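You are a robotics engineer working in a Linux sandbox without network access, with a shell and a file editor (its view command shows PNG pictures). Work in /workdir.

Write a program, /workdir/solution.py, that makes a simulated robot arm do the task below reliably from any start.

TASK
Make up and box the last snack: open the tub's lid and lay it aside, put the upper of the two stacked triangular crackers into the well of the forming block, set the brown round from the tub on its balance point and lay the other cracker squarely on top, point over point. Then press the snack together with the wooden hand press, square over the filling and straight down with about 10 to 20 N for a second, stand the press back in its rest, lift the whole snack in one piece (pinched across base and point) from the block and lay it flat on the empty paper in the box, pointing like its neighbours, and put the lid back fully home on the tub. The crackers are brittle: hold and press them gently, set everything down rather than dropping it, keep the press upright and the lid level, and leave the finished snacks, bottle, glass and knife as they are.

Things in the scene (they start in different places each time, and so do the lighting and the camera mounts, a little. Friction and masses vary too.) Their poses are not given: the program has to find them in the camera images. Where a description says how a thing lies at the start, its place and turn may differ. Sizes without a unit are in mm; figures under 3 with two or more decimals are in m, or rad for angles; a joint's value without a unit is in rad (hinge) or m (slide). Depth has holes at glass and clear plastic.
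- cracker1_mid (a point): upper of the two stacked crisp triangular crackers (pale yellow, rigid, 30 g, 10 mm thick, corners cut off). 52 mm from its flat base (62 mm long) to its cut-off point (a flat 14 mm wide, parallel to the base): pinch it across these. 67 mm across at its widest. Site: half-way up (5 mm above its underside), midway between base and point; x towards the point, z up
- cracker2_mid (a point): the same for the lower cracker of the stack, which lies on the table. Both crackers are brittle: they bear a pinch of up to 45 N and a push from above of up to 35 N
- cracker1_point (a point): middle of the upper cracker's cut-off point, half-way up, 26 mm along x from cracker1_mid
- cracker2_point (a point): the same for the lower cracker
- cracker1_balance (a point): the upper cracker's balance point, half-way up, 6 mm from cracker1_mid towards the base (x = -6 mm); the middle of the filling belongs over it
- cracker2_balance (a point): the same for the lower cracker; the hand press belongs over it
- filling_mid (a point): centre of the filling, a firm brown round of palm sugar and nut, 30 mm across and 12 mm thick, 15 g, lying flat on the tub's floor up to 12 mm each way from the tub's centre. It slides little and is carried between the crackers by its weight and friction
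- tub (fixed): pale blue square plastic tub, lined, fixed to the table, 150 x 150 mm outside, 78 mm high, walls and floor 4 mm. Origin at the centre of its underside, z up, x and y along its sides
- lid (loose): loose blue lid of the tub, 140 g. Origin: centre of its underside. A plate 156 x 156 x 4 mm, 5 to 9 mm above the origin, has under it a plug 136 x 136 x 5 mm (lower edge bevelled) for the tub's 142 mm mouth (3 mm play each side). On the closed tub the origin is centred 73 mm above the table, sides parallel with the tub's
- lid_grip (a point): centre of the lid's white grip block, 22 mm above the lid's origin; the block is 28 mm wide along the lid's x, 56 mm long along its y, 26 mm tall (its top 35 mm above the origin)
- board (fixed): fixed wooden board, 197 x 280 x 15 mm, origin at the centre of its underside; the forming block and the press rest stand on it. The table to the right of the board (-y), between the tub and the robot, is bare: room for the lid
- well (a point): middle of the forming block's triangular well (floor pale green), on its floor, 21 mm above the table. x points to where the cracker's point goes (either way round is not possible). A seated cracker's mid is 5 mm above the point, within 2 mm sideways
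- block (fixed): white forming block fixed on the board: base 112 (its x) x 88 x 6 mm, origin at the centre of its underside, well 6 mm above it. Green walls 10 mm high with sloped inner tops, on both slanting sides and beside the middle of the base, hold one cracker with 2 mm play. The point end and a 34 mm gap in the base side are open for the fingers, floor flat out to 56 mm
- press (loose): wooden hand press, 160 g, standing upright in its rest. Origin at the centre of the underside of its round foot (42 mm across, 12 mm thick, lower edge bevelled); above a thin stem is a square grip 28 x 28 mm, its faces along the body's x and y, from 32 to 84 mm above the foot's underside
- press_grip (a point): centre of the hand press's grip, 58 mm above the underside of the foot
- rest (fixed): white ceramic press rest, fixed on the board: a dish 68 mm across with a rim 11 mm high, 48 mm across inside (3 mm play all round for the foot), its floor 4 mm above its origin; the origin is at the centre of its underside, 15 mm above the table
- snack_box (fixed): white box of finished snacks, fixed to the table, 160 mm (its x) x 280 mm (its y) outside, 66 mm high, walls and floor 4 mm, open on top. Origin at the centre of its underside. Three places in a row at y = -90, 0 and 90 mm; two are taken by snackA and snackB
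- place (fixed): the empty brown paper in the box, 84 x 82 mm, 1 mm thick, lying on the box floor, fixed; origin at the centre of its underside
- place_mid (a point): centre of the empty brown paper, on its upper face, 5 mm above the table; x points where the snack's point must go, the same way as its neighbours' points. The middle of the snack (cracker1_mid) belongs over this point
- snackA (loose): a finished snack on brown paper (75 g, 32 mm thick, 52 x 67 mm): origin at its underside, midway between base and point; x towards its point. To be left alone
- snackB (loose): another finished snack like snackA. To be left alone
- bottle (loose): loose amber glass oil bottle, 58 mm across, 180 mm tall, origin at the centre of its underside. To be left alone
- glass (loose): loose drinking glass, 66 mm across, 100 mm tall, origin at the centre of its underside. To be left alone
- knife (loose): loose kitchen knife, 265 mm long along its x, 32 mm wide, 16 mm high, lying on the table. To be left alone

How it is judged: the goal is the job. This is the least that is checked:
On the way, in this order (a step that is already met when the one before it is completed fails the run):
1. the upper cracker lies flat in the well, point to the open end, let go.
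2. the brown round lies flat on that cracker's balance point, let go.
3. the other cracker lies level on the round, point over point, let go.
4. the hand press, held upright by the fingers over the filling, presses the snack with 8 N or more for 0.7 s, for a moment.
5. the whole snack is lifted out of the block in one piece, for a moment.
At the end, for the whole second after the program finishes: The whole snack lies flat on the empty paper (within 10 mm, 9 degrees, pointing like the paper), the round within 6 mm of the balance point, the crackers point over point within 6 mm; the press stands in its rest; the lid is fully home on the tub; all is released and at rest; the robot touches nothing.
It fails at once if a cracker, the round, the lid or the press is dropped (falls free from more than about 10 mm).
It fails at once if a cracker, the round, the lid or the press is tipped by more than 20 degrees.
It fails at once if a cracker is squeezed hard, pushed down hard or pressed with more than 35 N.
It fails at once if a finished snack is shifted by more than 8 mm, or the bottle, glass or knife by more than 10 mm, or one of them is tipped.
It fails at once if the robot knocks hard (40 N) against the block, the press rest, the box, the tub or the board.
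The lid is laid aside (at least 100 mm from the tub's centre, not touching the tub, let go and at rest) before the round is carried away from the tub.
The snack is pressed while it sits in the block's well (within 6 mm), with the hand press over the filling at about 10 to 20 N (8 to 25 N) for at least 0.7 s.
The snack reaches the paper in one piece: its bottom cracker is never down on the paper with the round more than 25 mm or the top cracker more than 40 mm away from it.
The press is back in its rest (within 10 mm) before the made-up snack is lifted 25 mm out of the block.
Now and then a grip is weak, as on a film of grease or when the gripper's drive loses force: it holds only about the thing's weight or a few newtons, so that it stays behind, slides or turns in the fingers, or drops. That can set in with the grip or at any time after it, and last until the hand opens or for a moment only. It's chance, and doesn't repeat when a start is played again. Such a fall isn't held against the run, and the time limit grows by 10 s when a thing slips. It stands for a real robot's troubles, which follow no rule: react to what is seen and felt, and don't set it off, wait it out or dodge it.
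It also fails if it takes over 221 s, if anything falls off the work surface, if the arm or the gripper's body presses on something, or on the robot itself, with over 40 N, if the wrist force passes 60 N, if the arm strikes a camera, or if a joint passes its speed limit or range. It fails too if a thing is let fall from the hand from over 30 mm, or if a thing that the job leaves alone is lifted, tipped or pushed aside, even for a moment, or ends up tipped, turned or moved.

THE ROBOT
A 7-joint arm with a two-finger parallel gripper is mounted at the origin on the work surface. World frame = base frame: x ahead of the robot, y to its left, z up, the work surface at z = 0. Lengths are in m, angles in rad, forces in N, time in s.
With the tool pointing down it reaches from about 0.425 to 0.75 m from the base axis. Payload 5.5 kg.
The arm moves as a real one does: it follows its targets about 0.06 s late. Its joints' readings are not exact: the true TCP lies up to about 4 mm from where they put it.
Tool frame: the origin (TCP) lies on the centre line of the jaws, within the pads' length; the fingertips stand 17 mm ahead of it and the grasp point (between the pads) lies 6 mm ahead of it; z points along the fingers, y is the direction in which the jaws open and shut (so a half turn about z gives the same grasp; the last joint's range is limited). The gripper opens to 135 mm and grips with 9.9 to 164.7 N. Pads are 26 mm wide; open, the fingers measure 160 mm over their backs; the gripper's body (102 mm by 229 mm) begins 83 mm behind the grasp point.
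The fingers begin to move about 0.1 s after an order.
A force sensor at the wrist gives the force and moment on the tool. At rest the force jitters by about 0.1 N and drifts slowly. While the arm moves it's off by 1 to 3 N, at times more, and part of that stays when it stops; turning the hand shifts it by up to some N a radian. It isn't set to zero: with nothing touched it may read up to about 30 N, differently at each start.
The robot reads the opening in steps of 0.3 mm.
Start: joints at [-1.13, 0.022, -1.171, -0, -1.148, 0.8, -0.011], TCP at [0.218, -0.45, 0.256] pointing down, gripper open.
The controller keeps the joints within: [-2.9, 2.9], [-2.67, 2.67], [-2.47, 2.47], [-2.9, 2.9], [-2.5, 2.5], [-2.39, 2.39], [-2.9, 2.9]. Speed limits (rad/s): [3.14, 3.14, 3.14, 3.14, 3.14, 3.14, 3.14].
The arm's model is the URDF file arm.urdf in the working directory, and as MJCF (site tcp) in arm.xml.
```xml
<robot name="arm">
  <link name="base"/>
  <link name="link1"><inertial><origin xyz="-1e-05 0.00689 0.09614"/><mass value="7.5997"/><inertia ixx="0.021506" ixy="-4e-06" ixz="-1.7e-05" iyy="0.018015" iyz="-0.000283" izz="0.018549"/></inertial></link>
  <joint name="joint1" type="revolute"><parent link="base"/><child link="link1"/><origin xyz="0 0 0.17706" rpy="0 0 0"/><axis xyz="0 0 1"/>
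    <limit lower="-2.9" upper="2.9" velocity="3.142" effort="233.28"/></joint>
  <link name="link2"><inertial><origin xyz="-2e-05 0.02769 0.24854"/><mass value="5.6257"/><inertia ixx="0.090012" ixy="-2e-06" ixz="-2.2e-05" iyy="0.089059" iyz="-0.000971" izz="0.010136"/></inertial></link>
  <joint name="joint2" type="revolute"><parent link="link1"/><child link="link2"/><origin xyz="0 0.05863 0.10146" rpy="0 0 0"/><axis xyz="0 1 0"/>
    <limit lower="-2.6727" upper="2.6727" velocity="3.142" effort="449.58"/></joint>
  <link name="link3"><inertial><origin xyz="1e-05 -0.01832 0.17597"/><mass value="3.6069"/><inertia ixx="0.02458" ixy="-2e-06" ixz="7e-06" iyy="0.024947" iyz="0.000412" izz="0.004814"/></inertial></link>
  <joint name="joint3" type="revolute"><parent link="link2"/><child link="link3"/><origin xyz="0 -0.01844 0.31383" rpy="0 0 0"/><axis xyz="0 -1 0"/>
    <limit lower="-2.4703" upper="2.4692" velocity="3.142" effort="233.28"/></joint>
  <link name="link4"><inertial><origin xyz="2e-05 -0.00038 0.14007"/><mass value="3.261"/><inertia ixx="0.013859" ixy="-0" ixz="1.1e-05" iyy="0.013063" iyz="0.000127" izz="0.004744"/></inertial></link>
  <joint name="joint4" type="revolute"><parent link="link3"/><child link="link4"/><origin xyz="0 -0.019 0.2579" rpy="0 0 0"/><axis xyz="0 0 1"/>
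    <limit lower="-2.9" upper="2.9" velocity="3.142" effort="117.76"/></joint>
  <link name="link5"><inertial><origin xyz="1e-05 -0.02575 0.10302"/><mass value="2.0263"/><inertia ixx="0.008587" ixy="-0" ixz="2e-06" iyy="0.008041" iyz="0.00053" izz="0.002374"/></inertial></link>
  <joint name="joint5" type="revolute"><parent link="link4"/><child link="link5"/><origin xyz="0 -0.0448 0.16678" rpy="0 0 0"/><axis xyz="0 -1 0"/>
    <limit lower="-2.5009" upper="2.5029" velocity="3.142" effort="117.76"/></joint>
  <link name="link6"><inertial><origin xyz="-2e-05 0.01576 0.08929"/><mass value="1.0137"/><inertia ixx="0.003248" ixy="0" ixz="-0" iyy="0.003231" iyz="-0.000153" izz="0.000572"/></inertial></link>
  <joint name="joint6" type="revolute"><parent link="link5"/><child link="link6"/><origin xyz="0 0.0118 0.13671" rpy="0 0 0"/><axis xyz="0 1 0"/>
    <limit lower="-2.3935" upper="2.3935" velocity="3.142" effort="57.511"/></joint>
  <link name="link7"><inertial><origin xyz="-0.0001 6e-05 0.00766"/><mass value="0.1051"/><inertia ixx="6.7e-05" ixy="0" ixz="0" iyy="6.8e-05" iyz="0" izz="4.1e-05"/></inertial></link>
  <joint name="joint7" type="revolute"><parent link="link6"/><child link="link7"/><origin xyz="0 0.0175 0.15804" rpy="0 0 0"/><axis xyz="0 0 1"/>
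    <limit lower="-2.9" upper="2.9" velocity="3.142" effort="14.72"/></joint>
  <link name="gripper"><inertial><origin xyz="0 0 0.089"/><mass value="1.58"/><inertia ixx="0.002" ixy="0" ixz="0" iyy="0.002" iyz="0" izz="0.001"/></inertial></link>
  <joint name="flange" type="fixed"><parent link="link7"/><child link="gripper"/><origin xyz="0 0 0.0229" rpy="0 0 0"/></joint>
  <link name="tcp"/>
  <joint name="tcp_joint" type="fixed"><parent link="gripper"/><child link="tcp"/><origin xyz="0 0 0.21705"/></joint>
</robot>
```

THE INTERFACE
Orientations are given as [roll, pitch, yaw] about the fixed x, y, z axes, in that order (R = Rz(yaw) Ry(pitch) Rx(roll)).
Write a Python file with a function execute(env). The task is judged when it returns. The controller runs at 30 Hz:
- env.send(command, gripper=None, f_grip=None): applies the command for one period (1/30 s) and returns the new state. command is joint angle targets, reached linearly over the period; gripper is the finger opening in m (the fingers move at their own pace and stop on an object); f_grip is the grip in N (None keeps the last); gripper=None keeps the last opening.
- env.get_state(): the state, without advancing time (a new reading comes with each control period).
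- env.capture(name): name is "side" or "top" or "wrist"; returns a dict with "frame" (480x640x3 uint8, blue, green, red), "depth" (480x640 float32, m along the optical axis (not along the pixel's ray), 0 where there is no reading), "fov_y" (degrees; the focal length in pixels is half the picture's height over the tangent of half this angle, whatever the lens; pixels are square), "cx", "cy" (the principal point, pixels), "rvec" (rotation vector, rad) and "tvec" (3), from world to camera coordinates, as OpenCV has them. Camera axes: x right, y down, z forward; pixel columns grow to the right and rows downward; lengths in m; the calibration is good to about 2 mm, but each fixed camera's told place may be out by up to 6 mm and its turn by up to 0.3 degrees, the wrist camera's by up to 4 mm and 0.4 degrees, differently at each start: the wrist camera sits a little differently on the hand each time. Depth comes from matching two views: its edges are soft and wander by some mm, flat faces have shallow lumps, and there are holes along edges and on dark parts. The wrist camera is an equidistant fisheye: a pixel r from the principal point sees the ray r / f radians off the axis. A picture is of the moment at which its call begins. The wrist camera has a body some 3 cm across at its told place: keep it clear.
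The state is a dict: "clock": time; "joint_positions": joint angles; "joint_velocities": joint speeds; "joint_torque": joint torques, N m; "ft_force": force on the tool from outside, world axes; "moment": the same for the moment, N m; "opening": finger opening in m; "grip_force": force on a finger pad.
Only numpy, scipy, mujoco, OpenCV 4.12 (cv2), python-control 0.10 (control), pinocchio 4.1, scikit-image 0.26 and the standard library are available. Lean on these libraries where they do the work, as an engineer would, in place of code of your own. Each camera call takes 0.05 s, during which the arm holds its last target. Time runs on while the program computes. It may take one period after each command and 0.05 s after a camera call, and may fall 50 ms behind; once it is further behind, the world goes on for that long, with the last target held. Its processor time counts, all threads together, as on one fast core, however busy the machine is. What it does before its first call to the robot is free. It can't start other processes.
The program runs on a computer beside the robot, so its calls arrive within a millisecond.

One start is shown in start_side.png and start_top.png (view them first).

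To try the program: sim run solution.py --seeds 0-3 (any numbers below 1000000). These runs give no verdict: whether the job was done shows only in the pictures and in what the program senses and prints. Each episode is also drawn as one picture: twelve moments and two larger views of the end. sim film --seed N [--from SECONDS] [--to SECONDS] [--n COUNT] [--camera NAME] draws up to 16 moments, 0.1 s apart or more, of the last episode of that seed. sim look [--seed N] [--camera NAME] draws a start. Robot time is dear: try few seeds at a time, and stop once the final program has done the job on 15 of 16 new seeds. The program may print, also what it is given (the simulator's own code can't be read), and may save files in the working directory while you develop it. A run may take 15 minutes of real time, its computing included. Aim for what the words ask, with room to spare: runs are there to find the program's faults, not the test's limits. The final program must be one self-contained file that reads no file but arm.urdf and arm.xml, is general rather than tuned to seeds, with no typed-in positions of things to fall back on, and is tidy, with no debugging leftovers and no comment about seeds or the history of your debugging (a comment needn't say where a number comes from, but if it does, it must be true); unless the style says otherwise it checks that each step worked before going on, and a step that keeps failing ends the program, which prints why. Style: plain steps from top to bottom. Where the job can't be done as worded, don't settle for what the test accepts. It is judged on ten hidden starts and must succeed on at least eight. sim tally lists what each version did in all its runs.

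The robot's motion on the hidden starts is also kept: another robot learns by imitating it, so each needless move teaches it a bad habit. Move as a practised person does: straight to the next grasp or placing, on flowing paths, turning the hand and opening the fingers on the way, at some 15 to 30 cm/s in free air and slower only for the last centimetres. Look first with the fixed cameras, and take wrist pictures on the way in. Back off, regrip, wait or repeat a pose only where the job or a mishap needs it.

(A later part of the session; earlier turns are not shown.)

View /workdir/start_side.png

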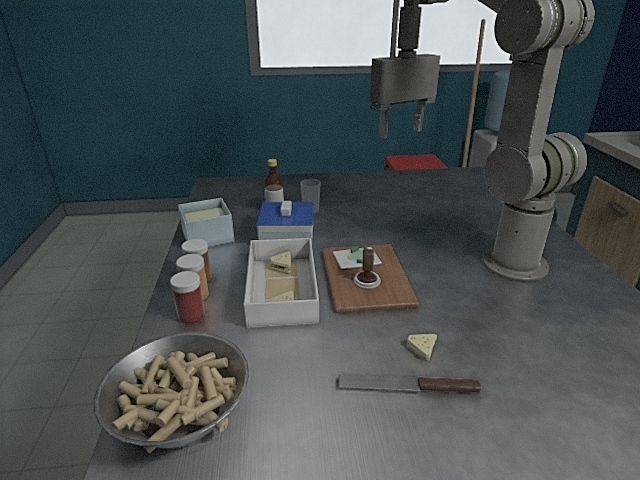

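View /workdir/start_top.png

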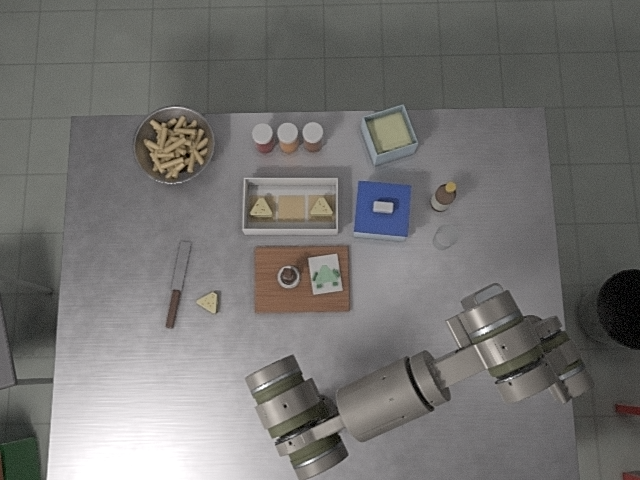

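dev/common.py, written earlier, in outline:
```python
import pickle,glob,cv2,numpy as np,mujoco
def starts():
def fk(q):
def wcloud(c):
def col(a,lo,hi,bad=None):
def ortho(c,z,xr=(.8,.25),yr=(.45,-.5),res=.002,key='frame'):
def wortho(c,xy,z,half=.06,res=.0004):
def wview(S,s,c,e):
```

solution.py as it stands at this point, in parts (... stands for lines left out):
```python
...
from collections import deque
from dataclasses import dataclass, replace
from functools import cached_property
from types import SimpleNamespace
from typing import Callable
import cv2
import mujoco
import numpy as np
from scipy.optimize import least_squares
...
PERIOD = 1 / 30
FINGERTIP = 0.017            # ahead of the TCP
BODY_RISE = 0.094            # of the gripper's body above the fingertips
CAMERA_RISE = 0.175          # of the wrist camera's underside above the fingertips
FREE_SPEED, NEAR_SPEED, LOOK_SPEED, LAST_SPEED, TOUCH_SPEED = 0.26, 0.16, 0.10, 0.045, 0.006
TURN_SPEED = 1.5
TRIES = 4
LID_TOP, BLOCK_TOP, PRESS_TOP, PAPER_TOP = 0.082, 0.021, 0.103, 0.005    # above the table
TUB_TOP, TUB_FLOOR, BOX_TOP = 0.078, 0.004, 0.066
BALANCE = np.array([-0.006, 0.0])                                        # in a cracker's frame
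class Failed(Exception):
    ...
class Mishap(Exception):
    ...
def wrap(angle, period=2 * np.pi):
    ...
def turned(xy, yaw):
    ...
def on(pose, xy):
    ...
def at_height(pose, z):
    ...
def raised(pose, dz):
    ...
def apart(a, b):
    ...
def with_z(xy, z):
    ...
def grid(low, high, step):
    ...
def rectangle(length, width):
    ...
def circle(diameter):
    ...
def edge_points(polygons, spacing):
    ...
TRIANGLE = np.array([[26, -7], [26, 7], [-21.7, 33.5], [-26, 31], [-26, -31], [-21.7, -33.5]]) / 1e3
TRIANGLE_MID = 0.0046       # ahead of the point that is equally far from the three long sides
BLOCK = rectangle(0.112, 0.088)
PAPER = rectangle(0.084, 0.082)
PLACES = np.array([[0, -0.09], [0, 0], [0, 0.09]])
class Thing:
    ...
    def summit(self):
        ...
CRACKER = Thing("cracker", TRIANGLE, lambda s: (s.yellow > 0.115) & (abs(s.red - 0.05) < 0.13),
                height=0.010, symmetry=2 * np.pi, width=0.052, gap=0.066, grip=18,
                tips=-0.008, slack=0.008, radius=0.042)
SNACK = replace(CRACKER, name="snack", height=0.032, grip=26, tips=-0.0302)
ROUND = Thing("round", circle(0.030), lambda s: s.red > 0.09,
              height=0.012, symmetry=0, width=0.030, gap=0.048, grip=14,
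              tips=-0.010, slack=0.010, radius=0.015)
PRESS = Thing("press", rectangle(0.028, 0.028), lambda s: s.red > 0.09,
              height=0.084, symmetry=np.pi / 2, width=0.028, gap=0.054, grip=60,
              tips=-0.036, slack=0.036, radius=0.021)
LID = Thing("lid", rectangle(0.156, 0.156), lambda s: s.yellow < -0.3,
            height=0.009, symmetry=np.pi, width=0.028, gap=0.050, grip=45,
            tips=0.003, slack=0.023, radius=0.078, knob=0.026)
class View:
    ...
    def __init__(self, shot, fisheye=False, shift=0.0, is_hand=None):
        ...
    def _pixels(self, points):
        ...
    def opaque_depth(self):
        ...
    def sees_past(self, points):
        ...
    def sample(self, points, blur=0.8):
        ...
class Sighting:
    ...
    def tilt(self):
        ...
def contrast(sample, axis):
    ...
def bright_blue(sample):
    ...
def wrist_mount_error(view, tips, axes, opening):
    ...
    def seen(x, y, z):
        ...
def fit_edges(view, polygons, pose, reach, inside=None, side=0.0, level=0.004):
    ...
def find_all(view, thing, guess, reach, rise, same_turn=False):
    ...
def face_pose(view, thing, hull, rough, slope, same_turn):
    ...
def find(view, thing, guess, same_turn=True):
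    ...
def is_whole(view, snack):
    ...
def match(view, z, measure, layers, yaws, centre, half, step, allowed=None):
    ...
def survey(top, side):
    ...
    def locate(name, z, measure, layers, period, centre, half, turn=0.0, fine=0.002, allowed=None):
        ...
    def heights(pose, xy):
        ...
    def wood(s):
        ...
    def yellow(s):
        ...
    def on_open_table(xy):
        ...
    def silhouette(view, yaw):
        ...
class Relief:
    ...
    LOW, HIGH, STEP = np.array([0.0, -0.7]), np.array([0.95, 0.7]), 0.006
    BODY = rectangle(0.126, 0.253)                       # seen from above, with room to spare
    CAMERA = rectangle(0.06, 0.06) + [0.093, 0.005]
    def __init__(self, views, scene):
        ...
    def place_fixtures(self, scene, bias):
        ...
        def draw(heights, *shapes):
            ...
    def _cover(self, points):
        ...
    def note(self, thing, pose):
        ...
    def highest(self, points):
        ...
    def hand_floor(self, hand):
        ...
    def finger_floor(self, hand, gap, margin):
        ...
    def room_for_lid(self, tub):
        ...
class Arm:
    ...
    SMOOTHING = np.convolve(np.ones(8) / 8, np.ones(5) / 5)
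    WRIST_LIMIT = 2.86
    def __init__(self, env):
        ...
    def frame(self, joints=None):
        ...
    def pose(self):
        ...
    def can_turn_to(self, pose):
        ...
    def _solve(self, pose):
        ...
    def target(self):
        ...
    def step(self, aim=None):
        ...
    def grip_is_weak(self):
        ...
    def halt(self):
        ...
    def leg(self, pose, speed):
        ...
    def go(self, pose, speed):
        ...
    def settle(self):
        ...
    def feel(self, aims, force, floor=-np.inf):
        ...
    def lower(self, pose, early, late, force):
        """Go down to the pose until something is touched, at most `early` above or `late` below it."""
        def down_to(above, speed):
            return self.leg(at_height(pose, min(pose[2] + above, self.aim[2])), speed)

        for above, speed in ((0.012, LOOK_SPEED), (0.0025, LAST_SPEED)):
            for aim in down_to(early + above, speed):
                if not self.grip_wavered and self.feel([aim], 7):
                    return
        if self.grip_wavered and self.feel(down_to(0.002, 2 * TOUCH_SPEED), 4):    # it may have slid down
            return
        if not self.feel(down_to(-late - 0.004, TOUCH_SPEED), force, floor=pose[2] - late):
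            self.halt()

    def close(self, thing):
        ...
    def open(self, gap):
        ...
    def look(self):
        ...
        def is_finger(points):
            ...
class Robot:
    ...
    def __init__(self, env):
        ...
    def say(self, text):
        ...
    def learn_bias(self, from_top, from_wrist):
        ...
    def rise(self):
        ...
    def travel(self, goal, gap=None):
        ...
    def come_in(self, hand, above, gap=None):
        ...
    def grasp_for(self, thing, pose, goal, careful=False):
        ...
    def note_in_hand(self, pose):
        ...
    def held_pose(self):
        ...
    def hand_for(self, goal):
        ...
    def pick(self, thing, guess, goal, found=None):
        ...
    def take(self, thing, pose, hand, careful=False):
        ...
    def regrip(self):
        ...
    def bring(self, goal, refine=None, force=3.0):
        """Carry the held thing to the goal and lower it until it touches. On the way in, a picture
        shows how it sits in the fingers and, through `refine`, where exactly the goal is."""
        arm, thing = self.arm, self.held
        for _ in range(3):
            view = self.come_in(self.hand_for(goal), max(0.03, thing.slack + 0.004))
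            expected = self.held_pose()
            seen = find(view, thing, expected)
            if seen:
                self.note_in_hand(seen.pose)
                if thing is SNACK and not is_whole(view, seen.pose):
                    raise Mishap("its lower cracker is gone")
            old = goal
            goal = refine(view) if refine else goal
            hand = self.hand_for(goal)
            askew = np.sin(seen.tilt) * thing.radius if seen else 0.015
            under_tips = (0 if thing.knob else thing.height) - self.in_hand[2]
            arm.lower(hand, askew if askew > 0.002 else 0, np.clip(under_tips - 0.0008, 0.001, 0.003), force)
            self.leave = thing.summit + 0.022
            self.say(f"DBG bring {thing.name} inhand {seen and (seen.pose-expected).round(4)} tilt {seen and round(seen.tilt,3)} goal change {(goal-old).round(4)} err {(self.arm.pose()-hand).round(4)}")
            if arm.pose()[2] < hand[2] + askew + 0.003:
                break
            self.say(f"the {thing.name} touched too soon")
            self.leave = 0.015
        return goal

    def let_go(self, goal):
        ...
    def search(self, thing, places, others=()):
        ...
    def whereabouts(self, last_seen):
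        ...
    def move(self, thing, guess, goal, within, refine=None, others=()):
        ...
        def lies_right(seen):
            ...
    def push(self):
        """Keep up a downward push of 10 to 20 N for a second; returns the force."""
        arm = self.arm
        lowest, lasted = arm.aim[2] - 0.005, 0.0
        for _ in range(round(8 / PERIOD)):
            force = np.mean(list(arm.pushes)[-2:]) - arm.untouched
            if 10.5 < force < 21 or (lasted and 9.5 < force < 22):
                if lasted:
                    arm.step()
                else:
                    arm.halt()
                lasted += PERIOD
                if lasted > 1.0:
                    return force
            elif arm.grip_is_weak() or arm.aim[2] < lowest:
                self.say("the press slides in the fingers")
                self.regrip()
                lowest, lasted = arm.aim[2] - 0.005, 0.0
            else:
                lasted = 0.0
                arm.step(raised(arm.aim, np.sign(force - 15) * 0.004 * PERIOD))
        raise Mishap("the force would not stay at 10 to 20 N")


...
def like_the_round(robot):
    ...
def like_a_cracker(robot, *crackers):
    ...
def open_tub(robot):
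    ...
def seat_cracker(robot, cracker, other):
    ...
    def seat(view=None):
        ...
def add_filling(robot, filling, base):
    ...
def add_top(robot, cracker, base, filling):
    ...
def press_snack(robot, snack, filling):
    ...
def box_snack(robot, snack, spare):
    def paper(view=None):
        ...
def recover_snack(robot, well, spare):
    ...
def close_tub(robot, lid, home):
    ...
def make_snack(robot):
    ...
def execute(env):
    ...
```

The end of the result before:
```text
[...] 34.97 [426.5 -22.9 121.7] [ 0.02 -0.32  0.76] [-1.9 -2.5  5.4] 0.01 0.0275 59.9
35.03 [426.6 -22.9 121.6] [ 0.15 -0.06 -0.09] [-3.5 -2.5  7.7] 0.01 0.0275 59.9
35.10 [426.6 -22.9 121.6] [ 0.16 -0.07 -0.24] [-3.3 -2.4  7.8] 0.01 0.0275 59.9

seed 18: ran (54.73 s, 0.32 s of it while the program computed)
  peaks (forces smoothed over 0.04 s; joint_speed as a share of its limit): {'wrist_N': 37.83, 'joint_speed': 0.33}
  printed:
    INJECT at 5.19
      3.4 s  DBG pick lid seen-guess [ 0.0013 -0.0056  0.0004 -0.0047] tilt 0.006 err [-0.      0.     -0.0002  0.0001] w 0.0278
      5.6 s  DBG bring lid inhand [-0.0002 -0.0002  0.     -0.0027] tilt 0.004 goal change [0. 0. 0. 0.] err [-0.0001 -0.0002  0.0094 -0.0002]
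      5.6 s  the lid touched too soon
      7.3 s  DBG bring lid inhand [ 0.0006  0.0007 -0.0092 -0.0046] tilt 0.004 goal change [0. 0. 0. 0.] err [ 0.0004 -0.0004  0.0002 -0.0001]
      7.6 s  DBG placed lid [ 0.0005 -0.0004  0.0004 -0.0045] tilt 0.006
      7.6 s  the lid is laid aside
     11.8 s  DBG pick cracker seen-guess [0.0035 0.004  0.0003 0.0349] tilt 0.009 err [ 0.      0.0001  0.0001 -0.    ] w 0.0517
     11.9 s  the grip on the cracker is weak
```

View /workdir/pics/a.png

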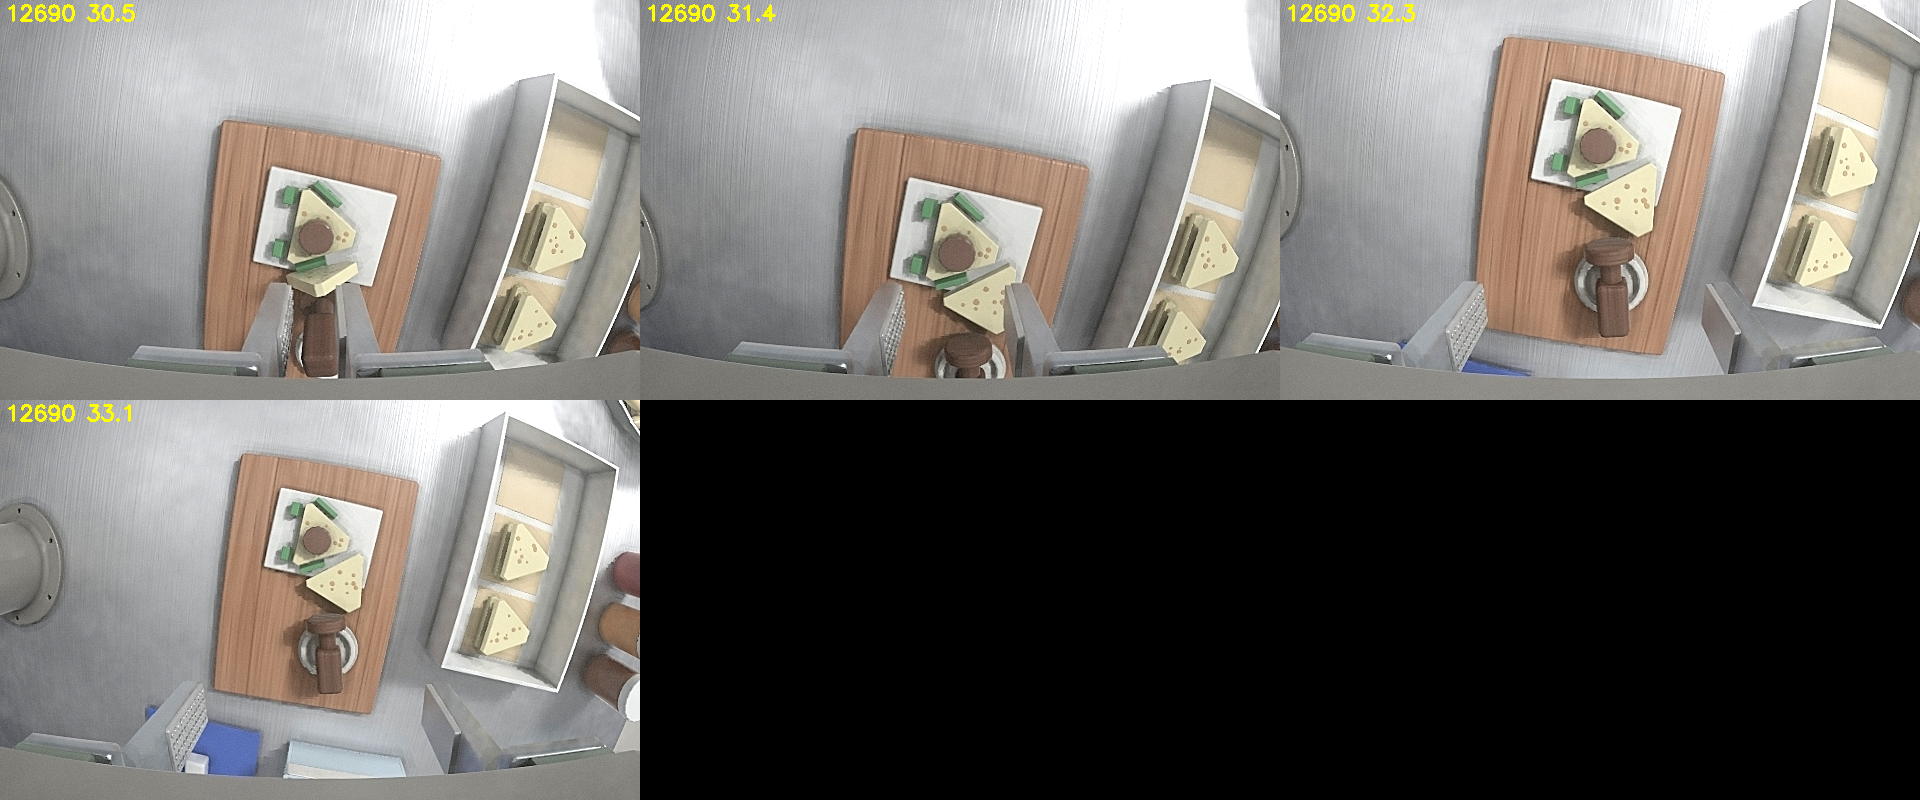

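```bash
cd /workdir; cat > dev/pr.py <<'E'
import sys
from common import *
for f in sys.argv[1:]:
    steps,caps=load(f);x=[s for s in steps if s[2]==60 and s[3]['grip_force']>30]
    F=np.array([s[3]['ft_force'][2] for s in x]);P=np.array([fk(s[3]['joint_positions'])[0] for s in x])
    i=np.flatnonzero(np.convolve(F-np.median(F[:60])>8,np.ones(20),'same')>18)[0]-25
    print(f,(F[i:i+70]-np.median(F[i-8:i])).round().astype(int).tolist(),((P[i+55]-P[i])*1e3).round(1))
E
python dev/pr.py 25265 25266 25268 17460 17459 5823
```

```text
25265 [0, 0, 0, 0, 6, 9, 8, 6, 5, 5, 5, 5, 5, 5, 5, 5, 13, 16, 17, 17, 18, 17, 17, 18, 18, 17, 18, 17, 17, 17, 17, 18, 17, 17, 17, 17, 17, 18, 18, 17, 17, 18, 17, 18, 17, 17, 17, 18, 17, 18, 17, 18, 17, 17, 17, 18, 18, 17, -1, -2, -1, -1, -2, 0, 0, 1, 2, 0, 1, 1] [ 0.2  0.1 -0.7]
25266 [0, 1, 1, 0, 6, 9, 8, 5, 5, 5, 5, 5, 5, 5, 5, 5, 13, 16, 17, 17, 17, 17, 17, 17, 18, 18, 17, 17, 18, 17, 18, 17, 17, 17, 17, 17, 18, 18, 17, 17, 17, 18, 17, 17, 18, 18, 18, 17, 17, 18, 17, 17, 18, 18, 17, 17, 17, 17, -1, -2, -2, -1, -1, 1, 1, 2, 1, 0, 1, 1] [ 0.2 -0.  -0.8]
25268 [0, 0, 0, 2, 5, 9, 9, 5, 5, 5, 5, 5, 5, 5, 5, 5, 12, 16, 17, 17, 17, 17, 17, 17, 17, 17, 17, 17, 17, 17, 17, 17, 17, 18, 17, 17, 17, 17, 17, 17, 17, 17, 17, 17, 17, 17, 17, 17, 17, 17, 17, 17, 17, 17, 17, 17, 17, 17, -1, -2, -1, -1, -1, -1, 0, 0, 0, 0, -1, 1] [ 0.3 -0.1 -0.7]
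17460 [0, 0, 0, 5, 8, 11, 10, 4, 3, 3, 3, 3, 3, 3, 3, 3, 9, 15, 16, 16, 16, 16, 16, 17, 16, 16, 16, 16, 16, 16, 16, 16, 16, 16, 16, 16, 16, 16, 16, 16, 16, 16, 16, 16, 16, 16, 16, 16, 16, 16, 16, 16, 16, 16, 16, 16, 16, 16, -1, -3, -2, -1, -1, 0, 0, -2, 0, 0, 2, 2] [ 0.3 -0.1 -0.6]
17459 [0, 0, 0, 2, 6, 10, 9, 5, 5, 5, 5, 5, 5, 5, 5, 5, 13, 15, 17, 17, 17, 17, 17, 17, 17, 17, 17, 17, 17, 17, 17, 17, 17, 17, 17, 17, 17, 17, 17, 17, 17, 17, 17, 17, 17, 17, 17, 17, 17, 17, 17, 17, 17, 17, 17, 17, 17, 17, -1, -1, -1, -2, -1, -1, 0, -1, -1, 1, 1, 1] [ 0.2 -0.  -0.7]
5823 [0, 0, 3, 5, 7, 11, 10, 7, 6, 6, 6, 5, 6, 6, 6, 6, 9, 14, 15, 15, 15, 15, 15, 15, 15, 15, 15, 15, 15, 15, 15, 15, 15, 15, 15, 15, 15, 15, 15, 15, 15, 15, 15, 14, 15, 15, 15, 15, 15, 15, 15, 15, 15, 15, 15, 15, 15, 13, -2, -3, -2, -1, -1, 0, 0, 0, 0, 0, 1, 1] [ 0.3 -0.4 -0.5]
```

```bash
cd /workdir; python - <<'E'
exec(open('dev/ed.py').read())
rep("force=8.5","force=14")
rep("if lasted > 1.0:","if lasted > 0.9:             # the push lasts a little longer, until the arm lifts")
rep('''        if self.grip_wavered and self.feel(down_to(0.002, 2 * TOUCH_SPEED), 4):    # it may have slid down
            return
''','''        if self.grip_wavered:            # the thing may have slid down since it was last seen
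            self.halt()
            if self.feel(down_to(0.002, 2 * TOUCH_SPEED), 4):
                return
''')
s=''.join(l for l in s.splitlines(True) if 'DBG' not in l and l.strip()!='old = goal')
save()
E
cat -n solution.py
```

```text
     1	"""Make up the last snack, press it and lay it in the box.
     2	
     3	A pose is an array [x, y, z, yaw]. For the hand it is the point between the fingertips, with the
     4	tool pointing down; for a thing it is the middle of its top face. Units are m, rad, N and s.
     5	The job itself is make_snack(), at the end of the file.
     6	"""
     7	from collections import deque
     8	from dataclasses import dataclass, replace
     9	from functools import cached_property
    10	from types import SimpleNamespace
    11	from typing import Callable
    12	
    13	import cv2
    14	import mujoco
    15	import numpy as np
    16	from scipy.optimize import least_squares
    17	
    18	cv2.setNumThreads(1)
    19	
    20	PERIOD = 1 / 30
    21	FINGERTIP = 0.017            # ahead of the TCP
    22	BODY_RISE = 0.094            # of the gripper's body above the fingertips
    23	CAMERA_RISE = 0.175          # of the wrist camera's underside above the fingertips
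    24	FREE_SPEED, NEAR_SPEED, LOOK_SPEED, LAST_SPEED, TOUCH_SPEED = 0.26, 0.16, 0.10, 0.045, 0.006
    25	TURN_SPEED = 1.5
    26	TRIES = 4
    27	
    28	LID_TOP, BLOCK_TOP, PRESS_TOP, PAPER_TOP = 0.082, 0.021, 0.103, 0.005    # above the table
    29	TUB_TOP, TUB_FLOOR, BOX_TOP = 0.078, 0.004, 0.066
    30	BALANCE = np.array([-0.006, 0.0])                                        # in a cracker's frame
    31	
    32	
    33	class Failed(Exception):
    34	    """The job cannot go on."""
    35	
    36	
    37	class Mishap(Exception):
    38	    """A step went wrong and is worth another try."""
    39	
    40	
    41	# ---------------------------------------------------------------------------------- geometry
    42	
    43	def wrap(angle, period=2 * np.pi):
    44	    return (angle + period / 2) % period - period / 2
    45	
    46	
    47	def turned(xy, yaw):
    48	    c, s = np.cos(yaw), np.sin(yaw)
    49	    return np.asarray(xy) @ np.array([[c, s], [-s, c]])
    50	
    51	
    52	def on(pose, xy):
    53	    """World position of points given in the frame of a pose."""
    54	    return pose[:2] + turned(xy, pose[3])
    55	
    56	
    57	def at_height(pose, z):
    58	    return np.array([pose[0], pose[1], z, pose[3]])
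    59	
    60	
    61	def raised(pose, dz):
    62	    return at_height(pose, pose[2] + dz)
    63	
    64	
    65	def apart(a, b):
    66	    return np.linalg.norm(a[:2] - b[:2])
    67	
    68	
    69	def with_z(xy, z):
    70	    return np.concatenate([xy, np.broadcast_to(z, xy.shape[:-1])[..., None]], axis=-1)
    71	
    72	
    73	def grid(low, high, step):
    74	    """Points [row, column, xy] with x along the columns."""
    75	    return np.dstack(np.meshgrid(np.arange(low[0], high[0] + step / 2, step),
    76	                                 np.arange(low[1], high[1] + step / 2, step)))
    77	
    78	
    79	def rectangle(length, width):
    80	    return np.array([[1, 1], [-1, 1], [-1, -1], [1, -1]]) * [length / 2, width / 2]
    81	
    82	
    83	def circle(diameter):
    84	    angles = np.linspace(0, 2 * np.pi, 24, endpoint=False)
    85	    return np.c_[np.cos(angles), np.sin(angles)] * diameter / 2
    86	
    87	
    88	def edge_points(polygons, spacing):
    89	    """Points along anticlockwise polygons, and the outward normals there."""
    90	    points, normals = [], []
    91	    for corners in polygons:
    92	        for a, b in zip(corners, np.roll(corners, -1, axis=0)):
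    93	            length = np.linalg.norm(b - a)
    94	            count = max(1, int(length / spacing))
    95	            points += [a + (b - a) * (i + 1) / (count + 1) for i in range(count)]
    96	            normals += [turned(b - a, -np.pi / 2) / length] * count
    97	    return np.array(points), np.array(normals)
    98	
    99	
   100	TRIANGLE = np.array([[26, -7], [26, 7], [-21.7, 33.5], [-26, 31], [-26, -31], [-21.7, -33.5]]) / 1e3
   101	TRIANGLE_MID = 0.0046       # ahead of the point that is equally far from the three long sides
   102	BLOCK = rectangle(0.112, 0.088)
   103	PAPER = rectangle(0.084, 0.082)
   104	PLACES = np.array([[0, -0.09], [0, 0], [0, 0.09]])
   105	
   106	
   107	@dataclass(frozen=True)
   108	class Thing:
   109	    """Something the robot moves: how it looks from above and how it is held."""
   110	    name: str
   111	    face: np.ndarray         # outline of the top face
   112	    colour: Callable         # test on a Sample
   113	    height: float            # from the underside to the top face
   114	    symmetry: float          # turn after which it is the same again (0: any)
   115	    width: float             # between the pads, along its x
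   116	    gap: float               # opening for going round it
   117	    grip: float
   118	    tips: float              # height of the fingertips above the top face when held
   119	    slack: float             # how far it can slide down before it leaves the fingers
   120	    radius: float            # of the room it takes
   121	    knob: float = 0.0        # height of a grip standing on the top face
   122	
   123	    @property
   124	    def summit(self):
   125	        """Height of its highest point above the fingertips when held."""
   126	        return self.knob - self.tips
   127	
   128	
   129	CRACKER = Thing("cracker", TRIANGLE, lambda s: (s.yellow > 0.115) & (abs(s.red - 0.05) < 0.13),
   130	                height=0.010, symmetry=2 * np.pi, width=0.052, gap=0.066, grip=18,
   131	                tips=-0.008, slack=0.008, radius=0.042)
   132	SNACK = replace(CRACKER, name="snack", height=0.032, grip=26, tips=-0.0302)
   133	ROUND = Thing("round", circle(0.030), lambda s: s.red > 0.09,
   134	              height=0.012, symmetry=0, width=0.030, gap=0.048, grip=14,
   135	              tips=-0.010, slack=0.010, radius=0.015)
   136	PRESS = Thing("press", rectangle(0.028, 0.028), lambda s: s.red > 0.09,
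   137	              height=0.084, symmetry=np.pi / 2, width=0.028, gap=0.054, grip=60,
   138	              tips=-0.036, slack=0.036, radius=0.021)
   139	LID = Thing("lid", rectangle(0.156, 0.156), lambda s: s.yellow < -0.3,
   140	            height=0.009, symmetry=np.pi, width=0.028, gap=0.050, grip=45,
   141	            tips=0.003, slack=0.023, radius=0.078, knob=0.026)
   142	
   143	
   144	# ------------------------------------------------------------------------------------ pictures
   145	
   146	class View:
   147	    """A colour and depth picture that is read at points of the world."""
   148	
   149	    def __init__(self, shot, fisheye=False, shift=0.0, is_hand=None):
   150	        self.frame, self.fisheye, self.is_hand = shot["frame"], fisheye, is_hand
   151	        self.depth = cv2.medianBlur(shot["depth"], 3)
   152	        self.focal = self.frame.shape[0] / 2 / np.tan(np.radians(shot["fov_y"]) / 2)
   153	        self.centre = shot["cx"], shot["cy"]
   154	        self.rotation = cv2.Rodrigues(np.asarray(shot["rvec"], float))[0]
   155	        self.origin = shift - self.rotation.T @ shot["tvec"]
   156	
   157	    def _pixels(self, points):
   158	        x, y, z = np.moveaxis(((points - self.origin) @ self.rotation.T).astype(np.float32), -1, 0)
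   159	        off_axis = np.hypot(x, y) + 1e-9
   160	        scale = self.focal * (np.arctan2(off_axis, z) / off_axis if self.fisheye else 1 / z)
   161	        return np.float32(x * scale + self.centre[0]), np.float32(y * scale + self.centre[1]), z
   162	
   163	    @cached_property
   164	    def opaque_depth(self):
   165	        """The depth, with the holes that glass leaves filled out to the whole vessel."""
   166	        glass = cv2.morphologyEx(np.uint8(self.depth == 0), cv2.MORPH_OPEN, np.ones((4, 4)))
   167	        glass = cv2.dilate(cv2.morphologyEx(glass, cv2.MORPH_CLOSE, np.ones((15, 15))), np.ones((3, 3)))
   168	        return np.where(glass, np.float32(0), self.depth)
   169	
   170	    def sees_past(self, points):
   171	        u, v, z = self._pixels(points)
   172	        return cv2.remap(self.opaque_depth, u, v, cv2.INTER_NEAREST) > abs(z) + 0.008
   173	
   174	    def sample(self, points, blur=0.8):
   175	        """What is seen towards a 2-D array of points: the surface's place, and its colour as
   176	        logarithmic ratios, which shadows do not change."""
   177	        u, v, z = self._pixels(points)
   178	        depth = cv2.remap(self.depth, u, v, cv2.INTER_NEAREST)
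   179	        xyz = self.origin + (points - self.origin) * np.where(depth > 0, depth / z, np.nan)[..., None]
   180	        colour = cv2.remap(self.frame, u, v, cv2.INTER_LINEAR, borderMode=cv2.BORDER_REPLICATE)
   181	        blue, green, red = cv2.split(np.log(cv2.GaussianBlur(np.float32(colour), (0, 0), blur) + 4))
   182	        return SimpleNamespace(xyz=xyz, z=xyz[..., 2], light=green, yellow=green - blue, red=red - green)
   183	
   184	
   185	@dataclass
   186	class Sighting:
   187	    """A thing's top face as seen in a picture."""
   188	    pose: np.ndarray
   189	    slope: np.ndarray        # of its height along x and y
   190	    view: View
   191	
   192	    @property
   193	    def tilt(self):
   194	        return np.arctan(np.linalg.norm(self.slope))
   195	
   196	
   197	def contrast(sample, axis):
   198	    """Change of brightness and colour from one point of a sample to the next."""
   199	    return np.linalg.norm(np.gradient([sample.light, 3 * sample.yellow, 3 * sample.red], axis=axis + 1), axis=0)
   200	
   201	
   202	def bright_blue(sample):
   203	    """High on the lid, and low in the tub, whose shadows are just as blue but dark."""
   204	    return np.exp(sample.light) * np.expm1(-sample.yellow) / 80
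   205	
   206	
   207	def wrist_mount_error(view, tips, axes, opening):
   208	    """Shift of the wrist camera in the tool frame, from where it sees the open hand."""
   209	    finger_front, body_front, body_edge = 0.0138, 0.035, -0.1129     # the hand's true shape
   210	
   211	    def seen(x, y, z):
   212	        sample = view.sample(tips + np.stack(np.broadcast_arrays(x, y, z), axis=-1) @ axes.T, blur=1.5)
   213	        return (sample.xyz - tips) @ axes, sample
   214	
   215	    along = np.linspace(-0.040, -0.016, 25)[:, None]
   216	    pads = [np.nanmedian(seen(np.linspace(-0.004, 0.004, 9), side * opening / 2, along)[0][..., 1])
   217	            for side in (-1, 1)]
   218	    fronts = [np.nanmedian(seen(finger_front, pad + side * np.linspace(0.005, 0.009, 9), along)[0][..., 0])
   219	              for side, pad in zip((-1, 1), pads)]
   220	    across = np.linspace(-0.03, 0.03, 61)
   221	    face = np.nanmedian(seen(body_front, across, np.linspace(-0.135, -0.122, 14)[:, None])[0][..., 0])
   222	    heights = body_edge + np.arange(-0.008, 0.008, 0.0001)
   223	    sample = seen(face, across, heights[:, None])[1]
   224	    change = sum(np.gradient(channel.mean(axis=1)) ** 2
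   225	                 for channel in (sample.light, 3 * sample.yellow, 3 * sample.red))
   226	    error = np.array([finger_front - np.mean(fronts), -np.mean(pads), body_edge - heights[change.argmax()]])
   227	    if not np.all(abs(error) < 0.007):
   228	        raise Failed("the wrist camera does not see the hand where it should be")
   229	    return error
   230	
   231	
   232	def fit_edges(view, polygons, pose, reach, inside=None, side=0.0, level=0.004):
   233	    """Move the pose until the polygons lie on edges of the picture; returns it and the share of
   234	    the outline that was found. `inside` is a colour measure that is higher within the outline
   235	    (None: any edge counts). `side` is the height of the walls below the outline: where they face
   236	    the camera, the colour ends at their foot."""
   237	    points, normals = edge_points(polygons, spacing=0.003)
   238	    pose, share = pose.copy(), 0.0
   239	    for span in (reach, min(reach, 0.002)):
   240	        arms, outward = turned(points, pose[3]), turned(normals, pose[3])
   241	        edge = pose[:2] + arms
   242	        facing = np.sum((view.origin[:2] - edge) * outward, axis=1) > 0
   243	        steps = np.linspace(-span, span, 2 * int(span / 0.00025) + 1)
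   244	        lines = edge[:, None] + steps[:, None] * outward[:, None]
   245	        foot = view.sample(with_z(lines, (pose[2] - side * facing)[:, None]), blur=1.0)
   246	        if inside:
   247	            strength = -np.gradient(inside(foot), steps, axis=1)
   248	        else:
   249	            top = view.sample(with_z(lines, pose[2]), blur=1.0)
   250	            strength = np.sqrt(contrast(top, axis=1) * contrast(foot, axis=1)) / (steps[1] - steps[0])
   251	        best = strength.argmax(axis=1)
   252	        offset = steps[best]
   253	        beside = edge[:, None] + (offset[:, None] + [-0.005, 0.003])[..., None] * outward[:, None]
   254	        within, without = view.sample(with_z(beside, pose[2])).z.T - pose[2]
   255	        good = ((strength.max(axis=1) > 15) & (best > 0) & (best < len(steps) - 1)
   256	                & (abs(within) < level) & ~(without > level))
   257	        if good.sum() < 8:
   258	            return pose, 0.0
   259	        size = np.linalg.norm(points, axis=1).max()
   260	        lever = (arms[:, 0] * outward[:, 1] - arms[:, 1] * outward[:, 0]) / size
   261	        rows = np.vstack([np.c_[outward, lever][good], 0.3 * np.eye(3)])
   262	        wanted = np.r_[offset[good], 0, 0, 0] * 1e3
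   263	        fit = least_squares(lambda x: rows @ x - wanted, np.zeros(3), lambda x: rows.copy(),
   264	                            loss="cauchy" if span <= 0.002 else "soft_l1", f_scale=0.5, max_nfev=15)
   265	        pose += [fit.x[0] / 1e3, fit.x[1] / 1e3, np.median(within[good]), fit.x[2] / 1e3 / size]
   266	        share = np.sum(abs(fit.fun[:-3]) < max(1.0, level * 200)) / len(points)
   267	    return pose, share
   268	
   269	
   270	def find_all(view, thing, guess, reach, rise, same_turn=False):
   271	    """Top faces like the thing's, within `reach` sideways and `rise` in height of the guess, the
   272	    nearest first. With `same_turn` the guess's yaw is about right."""
   273	    size = np.linalg.norm(thing.face, axis=1).max()
   274	    area = cv2.contourArea(np.float32(thing.face))
   275	    step = 0.002 if thing is LID else 0.001 if reach < 0.05 else 0.0015
   276	    sample = view.sample(with_z(grid(guess[:2] - size - reach, guess[:2] + size + reach, step), guess[2]))
   277	    known = np.float32(np.isfinite(sample.z))
   278	    smooth = (cv2.GaussianBlur(np.float32(np.nan_to_num(sample.z)), (0, 0), 1.2)
   279	              / (cv2.GaussianBlur(known, (0, 0), 1.2) + 1e-6))
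   280	    coloured = thing.colour(sample) & (known > 0) & (abs(smooth - guess[2]) < rise)
   281	    coloured &= ~view.is_hand(sample.xyz)
   282	    flat = np.uint8(coloured & (np.hypot(*np.gradient(smooth, step)) < 0.7))
   283	    count, labels, stats, _ = cv2.connectedComponentsWithStats(
   284	        cv2.morphologyEx(flat, cv2.MORPH_OPEN, np.ones((3, 3))), connectivity=4)
   285	    found = []
< truncated lines 286-820 >
...0	        if seen is None:
   821	            raise Mishap("it is not where it was expected")
   822	        self.first_seen.setdefault(thing.name, seen.pose)
   823	        hand = self.grasp_for(thing, seen.pose, goal, careful)
   824	        if seen.tilt > 0.08:             # reach down to the lower of the two sides to be pinched
   825	            hand[2] -= abs(seen.slope @ turned([0, thing.width / 2], hand[3]))
   826	        if careful or abs(hand[3] - arm.aim[3]) > 0.7:
   827	            arm.go(at_height(hand, arm.aim[2]), NEAR_SPEED)
   828	        clear = hand[2] + thing.summit + 0.012
   829	        if careful:
   830	            clear = max(clear, self.relief.finger_floor(hand, thing.gap, 0.005) + 0.015)
   831	        arm.go(at_height(hand, min(clear, arm.aim[2])), LOOK_SPEED)
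   832	        self.take(thing, seen.pose, hand, careful)
   833	
   834	    def take(self, thing, pose, hand, careful=False):
   835	        """Lower the open fingers round the thing and close them."""
   836	        arm = self.arm
   837	        self.leave = thing.summit + 0.022
   838	        if not careful:
   839	            arm.go(at_height(hand, min(hand[2] + 0.01, arm.aim[2])), LOOK_SPEED)
   840	        if arm.feel([*arm.leg(hand, 2.5 * TOUCH_SPEED if careful else LAST_SPEED), *[hand] * 9], 6):
   841	            if arm.pose()[2] > hand[2] + thing.slack - 0.003:
   842	                arm.go(raised(arm.aim, 0.01), LAST_SPEED)
   843	                raise Mishap("a finger came down on something")
   844	            arm.go(raised(arm.aim, 0.001), LAST_SPEED)
   845	        arm.close(thing)
   846	        self.held = thing
   847	        self.note_in_hand(pose)
   848	        self.in_hand[1] = 0
   849	        self.relief.note(thing, None)
   850	
   851	    def regrip(self):
   852	        """Let go of the held thing where it stands and take it again."""
   853	        thing, pose = self.held, self.held_pose()
   854	        pose = self.let_go(pose).pose
   855	        self.take(thing, pose, self.grasp_for(thing, pose, pose))
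   856	
   857	    def bring(self, goal, refine=None, force=3.0):
   858	        """Carry the held thing to the goal and lower it until it touches. On the way in, a picture
   859	        shows how it sits in the fingers and, through `refine`, where exactly the goal is."""
   860	        arm, thing = self.arm, self.held
   861	        for _ in range(3):
   862	            view = self.come_in(self.hand_for(goal), max(0.03, thing.slack + 0.004))
   863	            expected = self.held_pose()
   864	            seen = find(view, thing, expected)
   865	            if seen:
   866	                self.note_in_hand(seen.pose)
   867	                if thing is SNACK and not is_whole(view, seen.pose):
   868	                    raise Mishap("its lower cracker is gone")
   869	            goal = refine(view) if refine else goal
   870	            hand = self.hand_for(goal)
   871	            askew = np.sin(seen.tilt) * thing.radius if seen else 0.015
   872	            under_tips = (0 if thing.knob else thing.height) - self.in_hand[2]
   873	            arm.lower(hand, askew if askew > 0.002 else 0, np.clip(under_tips - 0.0008, 0.001, 0.003), force)
   874	            self.leave = thing.summit + 0.022
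   875	            if arm.pose()[2] < hand[2] + askew + 0.003:
   876	                break
   877	            self.say(f"the {thing.name} touched too soon")
   878	            self.leave = 0.015
   879	        return goal
   880	
   881	    def let_go(self, goal):
   882	        """Open the fingers and return what a picture shows of the thing."""
   883	        thing, self.held = self.held, None
   884	        self.leave = thing.summit + 0.022
   885	        self.arm.open(thing.gap)
   886	        view = self.arm.look()
   887	        seen = find(view, thing, goal)
   888	        if seen is None:
   889	            raise Mishap("it is not to be seen where it was set down")
   890	        self.relief.note(thing, seen.pose)
   891	        return seen
   892	
   893	    def search(self, thing, places, others=()):
   894	        """Open the hand and look for a thing that got away, first from where the hand is and then
   895	        from above the given places. `others` are the poses of things that look like it."""
   896	        arm = self.arm
   897	        self.held, self.leave = None, 0.0
   898	        arm.open(max(thing.gap, arm.state["opening"] + 0.008))
   899	        vantages = [(None, 0, 0.1)] + [(place, height, reach) for height, reach in ((0.16, 0.12), (0.25, 0.25))
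   900	                                       for place in places]
   901	        for place, height, reach in vantages:
   902	            if place is not None:
   903	                arm.go(at_height(arm.aim, max(arm.aim[2], 0.16)), NEAR_SPEED)
   904	                xy = place[:2] - turned([0.08, 0], arm.aim[3])       # the camera over the place
   905	                xy *= np.clip(np.hypot(*xy), 0.35, 0.64) / np.hypot(*xy)
   906	                bearing = np.arctan2(xy[1], xy[0])
   907	                self.travel(np.r_[xy, height, np.clip(arm.aim[3], bearing + 0.35, bearing + 5.9)], gap=0.12)
   908	            arm.settle()
   909	            view = arm.look()
   910	            middle = np.r_[(places[0] if place is None else place)[:2], thing.height + 0.035, places[0][3]]
   911	            for seen in find_all(view, thing, middle, reach, rise=0.06):
   912	                if all(apart(seen.pose, other) > 0.02 or abs(seen.pose[2] - other[2]) > 0.005 for other in others):
   913	                    self.relief.note(thing, seen.pose)
   914	                    return seen
   915	        raise Failed(f"the {thing.name} got away and does not lie flat anywhere in sight")
   916	
   917	    def whereabouts(self, last_seen):
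   918	        """Where to look for the thing after a mishap."""
   919	        return self.held_pose() if self.held else np.r_[self.arm.pose()[:3], last_seen[3]]
   920	
   921	    def move(self, thing, guess, goal, within, refine=None, others=()):
   922	        """Move a thing to the goal, see that it lies there flat and `within` (m, rad) of it, and
   923	        return its pose. `guess` is a pose, or the Sighting of a thing that got away. After a mishap
   924	        it is looked for and taken again."""
   925	        def lies_right(seen):
   926	            turn = wrap(seen.pose[3] - goal[3], thing.symmetry) if thing.symmetry > np.pi / 2 else 0
   927	            return (apart(seen.pose, goal) < within[0] and abs(turn) < within[1]
   928	                    and abs(seen.pose[2] - goal[2]) < 0.003 and seen.tilt < (0.12 if thing is PRESS else 0.07))
   929	
   930	        seen = guess if isinstance(guess, Sighting) else None
   931	        origin = guess = seen.pose if seen else guess
   932	        for attempt in range(TRIES + 1):
   933	            if seen and lies_right(seen):
   934	                return seen.pose
   935	            if attempt == TRIES:
   936	                raise Failed(f"the {thing.name} could not be put in its place in {TRIES} tries")
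   937	            try:
   938	                if self.held is None:
   939	                    self.pick(thing, guess, goal, seen)
   940	                goal = self.bring(goal, refine)
   941	                seen = self.let_go(goal)
   942	            except Mishap as mishap:
   943	                self.say(f"the {thing.name}: {mishap}")
   944	                if thing is SNACK:
   945	                    raise
   946	                seen = self.search(thing, [self.whereabouts(guess), origin, goal], others)
   947	            guess = seen.pose
   948	
   949	    def push(self):
   950	        """Keep up a downward push of 10 to 20 N for a second; returns the force."""
   951	        arm = self.arm
   952	        lowest, lasted = arm.aim[2] - 0.005, 0.0
   953	        for _ in range(round(8 / PERIOD)):
   954	            force = np.mean(list(arm.pushes)[-2:]) - arm.untouched
   955	            if 10.5 < force < 21 or (lasted and 9.5 < force < 22):
   956	                if lasted:
   957	                    arm.step()
   958	                else:
   959	                    arm.halt()
   960	                lasted += PERIOD
   961	                if lasted > 0.9:             # the push lasts a little longer, until the arm lifts
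   962	                    return force
   963	            elif arm.grip_is_weak() or arm.aim[2] < lowest:
   964	                self.say("the press slides in the fingers")
   965	                self.regrip()
   966	                lowest, lasted = arm.aim[2] - 0.005, 0.0
   967	            else:
   968	                lasted = 0.0
   969	                arm.step(raised(arm.aim, np.sign(force - 15) * 0.004 * PERIOD))
   970	        raise Mishap("the force would not stay at 10 to 20 N")
   971	
   972	
   973	# ----------------------------------------------------------------------------------- the job
   974	
   975	def like_the_round(robot):
   976	    """The press, whose brown foot and top could be taken for the round."""
   977	    press = robot.scene.press + robot.bias
   978	    return [press, raised(press, 0.012 - PRESS.height)]
   979	
   980	
   981	def like_a_cracker(robot, *crackers):
   982	    """The finished snacks and the given crackers, which are not to be taken for a lost one."""
   983	    return [snack + robot.bias for snack in robot.scene.snacks] + list(crackers)
   984	
   985	
   986	def open_tub(robot):
   987	    """Returns the lid's pose on the closed tub, and where it lies now."""
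   988	    scene = robot.scene
   989	    lid = robot.move(LID, scene.lid, robot.relief.room_for_lid(scene.lid), within=(0.012, 0.2))
   990	    home = robot.first_seen[LID.name]
   991	    robot.learn_bias(scene.lid, home)
   992	    robot.say("the lid is laid aside")
   993	    return home, lid
   994	
   995	
   996	def seat_cracker(robot, cracker, other):
   997	    scene = robot.scene
   998	
   999	    def seat(view=None):
  1000	        block = scene.block + robot.bias
  1001	        if view:
  1002	            fitted, share = fit_edges(view, [BLOCK], block, 0.009, lambda s: -s.red, side=0.006)
  1003	            if share > 0.25:
  1004	                block = fitted
  1005	                robot.learn_bias(scene.block, block)
  1006	        return raised(block, CRACKER.height)
  1007	
  1008	    base = robot.move(CRACKER, cracker, seat(), within=(0.004, 0.15), refine=seat,
  1009	                      others=like_a_cracker(robot, other))
  1010	    robot.say("the first cracker is in the well")
  1011	    return base
  1012	
  1013	
  1014	def add_filling(robot, filling, base):
  1015	    balance = np.r_[on(base, BALANCE), base[2] + ROUND.height, base[3]]
  1016	    filling = robot.move(ROUND, filling, balance, within=(0.003, np.inf), others=like_the_round(robot))
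  1017	    robot.say("the round is on its balance point")
  1018	    return filling
  1019	
  1020	
  1021	def add_top(robot, cracker, base, filling):
  1022	    goal = at_height(base, filling[2] + CRACKER.height)
  1023	    snack = robot.move(CRACKER, cracker, goal, within=(0.003, 0.08), others=like_a_cracker(robot, base))
  1024	    robot.say("the second cracker is on top")
  1025	    return snack
  1026	
  1027	
  1028	def press_snack(robot, snack, filling):
  1029	    over = np.r_[filling[:2], snack[2] + PRESS.height, snack[3]]
  1030	    press, found = robot.scene.press + robot.bias, None
  1031	    for _ in range(TRIES):
  1032	        try:
  1033	            robot.pick(PRESS, press, over, found)
  1034	            robot.bring(over, force=14)
  1035	            robot.say(f"pressed with {robot.push():.0f} N")
  1036	            break
  1037	        except Mishap as mishap:
  1038	            robot.say(f"the press: {mishap}")
  1039	            found = robot.search(PRESS, [robot.whereabouts(press)])
  1040	            press = found.pose
  1041	    else:
  1042	        raise Failed(f"the snack could not be pressed in {TRIES} tries")
  1043	    robot.move(PRESS, over, robot.first_seen[PRESS.name], within=(0.005, np.inf))
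  1044	    robot.say("the press is back in its rest")
  1045	
  1046	
  1047	def box_snack(robot, snack, spare):
  1048	    def paper(view=None):
  1049	        pose = robot.scene.paper + robot.bias
  1050	        if view:
  1051	            fitted, share = fit_edges(view, [PAPER], pose, 0.006, lambda s: s.yellow)
  1052	            if share > 0.15:
  1053	                pose[:3] = fitted[:3]
  1054	        return raised(pose, SNACK.height)
  1055	
  1056	    well = snack
  1057	    for _ in range(TRIES):
  1058	        try:
  1059	            robot.move(SNACK, snack, paper(), within=(0.006, 0.1), refine=paper)
  1060	            robot.say("the snack is in the box")
  1061	            return
  1062	        except Mishap:
  1063	            snack = recover_snack(robot, well, spare)
  1064	    raise Failed(f"the snack could not be brought to the box in {TRIES} tries")
  1065	
  1066	
  1067	def recover_snack(robot, well, spare):
  1068	    """Find the snack after a mishap. If it came apart, lay its upper cracker at the `spare` place
  1069	    and make it up again."""
  1070	    places = [robot.whereabouts(well), well]
  1071	    if robot.arm.held_width:
  1072	        robot.held, upper = CRACKER, well
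  1073	    else:
  1074	        upper = robot.search(SNACK, places, like_a_cracker(robot))
  1075	        if is_whole(upper.view, upper.pose):
  1076	            return upper
  1077	    robot.say("the snack came apart")
  1078	    upper = robot.move(CRACKER, upper, spare, within=(0.01, 0.3), others=like_a_cracker(robot))
  1079	    base = seat_cracker(robot, robot.search(CRACKER, places, like_a_cracker(robot, upper)), upper)
  1080	    filling = add_filling(robot, robot.search(ROUND, [base] + places, like_the_round(robot)), base)
  1081	    snack = add_top(robot, upper, base, filling)
  1082	    press_snack(robot, snack, filling)
  1083	    return snack
  1084	
  1085	
  1086	def close_tub(robot, lid, home):
  1087	    robot.move(LID, lid, home, within=(0.005, 0.06))
  1088	    robot.say("the lid is home")
  1089	
  1090	
  1091	def make_snack(robot):
  1092	    home, lid = open_tub(robot)
  1093	    upper = robot.scene.stack + robot.bias
  1094	    base = seat_cracker(robot, upper, other=raised(upper, -CRACKER.height))
  1095	    filling = add_filling(robot, at_height(home, TUB_FLOOR + ROUND.height), base)
  1096	    lower = raised(robot.first_seen[CRACKER.name], -CRACKER.height)
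  1097	    snack = add_top(robot, lower, base, filling)
  1098	    press_snack(robot, snack, filling)
  1099	    box_snack(robot, snack, spare=lower)
  1100	    close_tub(robot, lid, home)
  1101	
  1102	
  1103	def execute(env):
  1104	    try:
  1105	        robot = Robot(env)
  1106	        make_snack(robot)
  1107	        robot.rise()
  1108	        robot.arm.settle()
  1109	    except (Failed, Mishap) as reason:
  1110	        print(f"Stopped: {reason}.")
```

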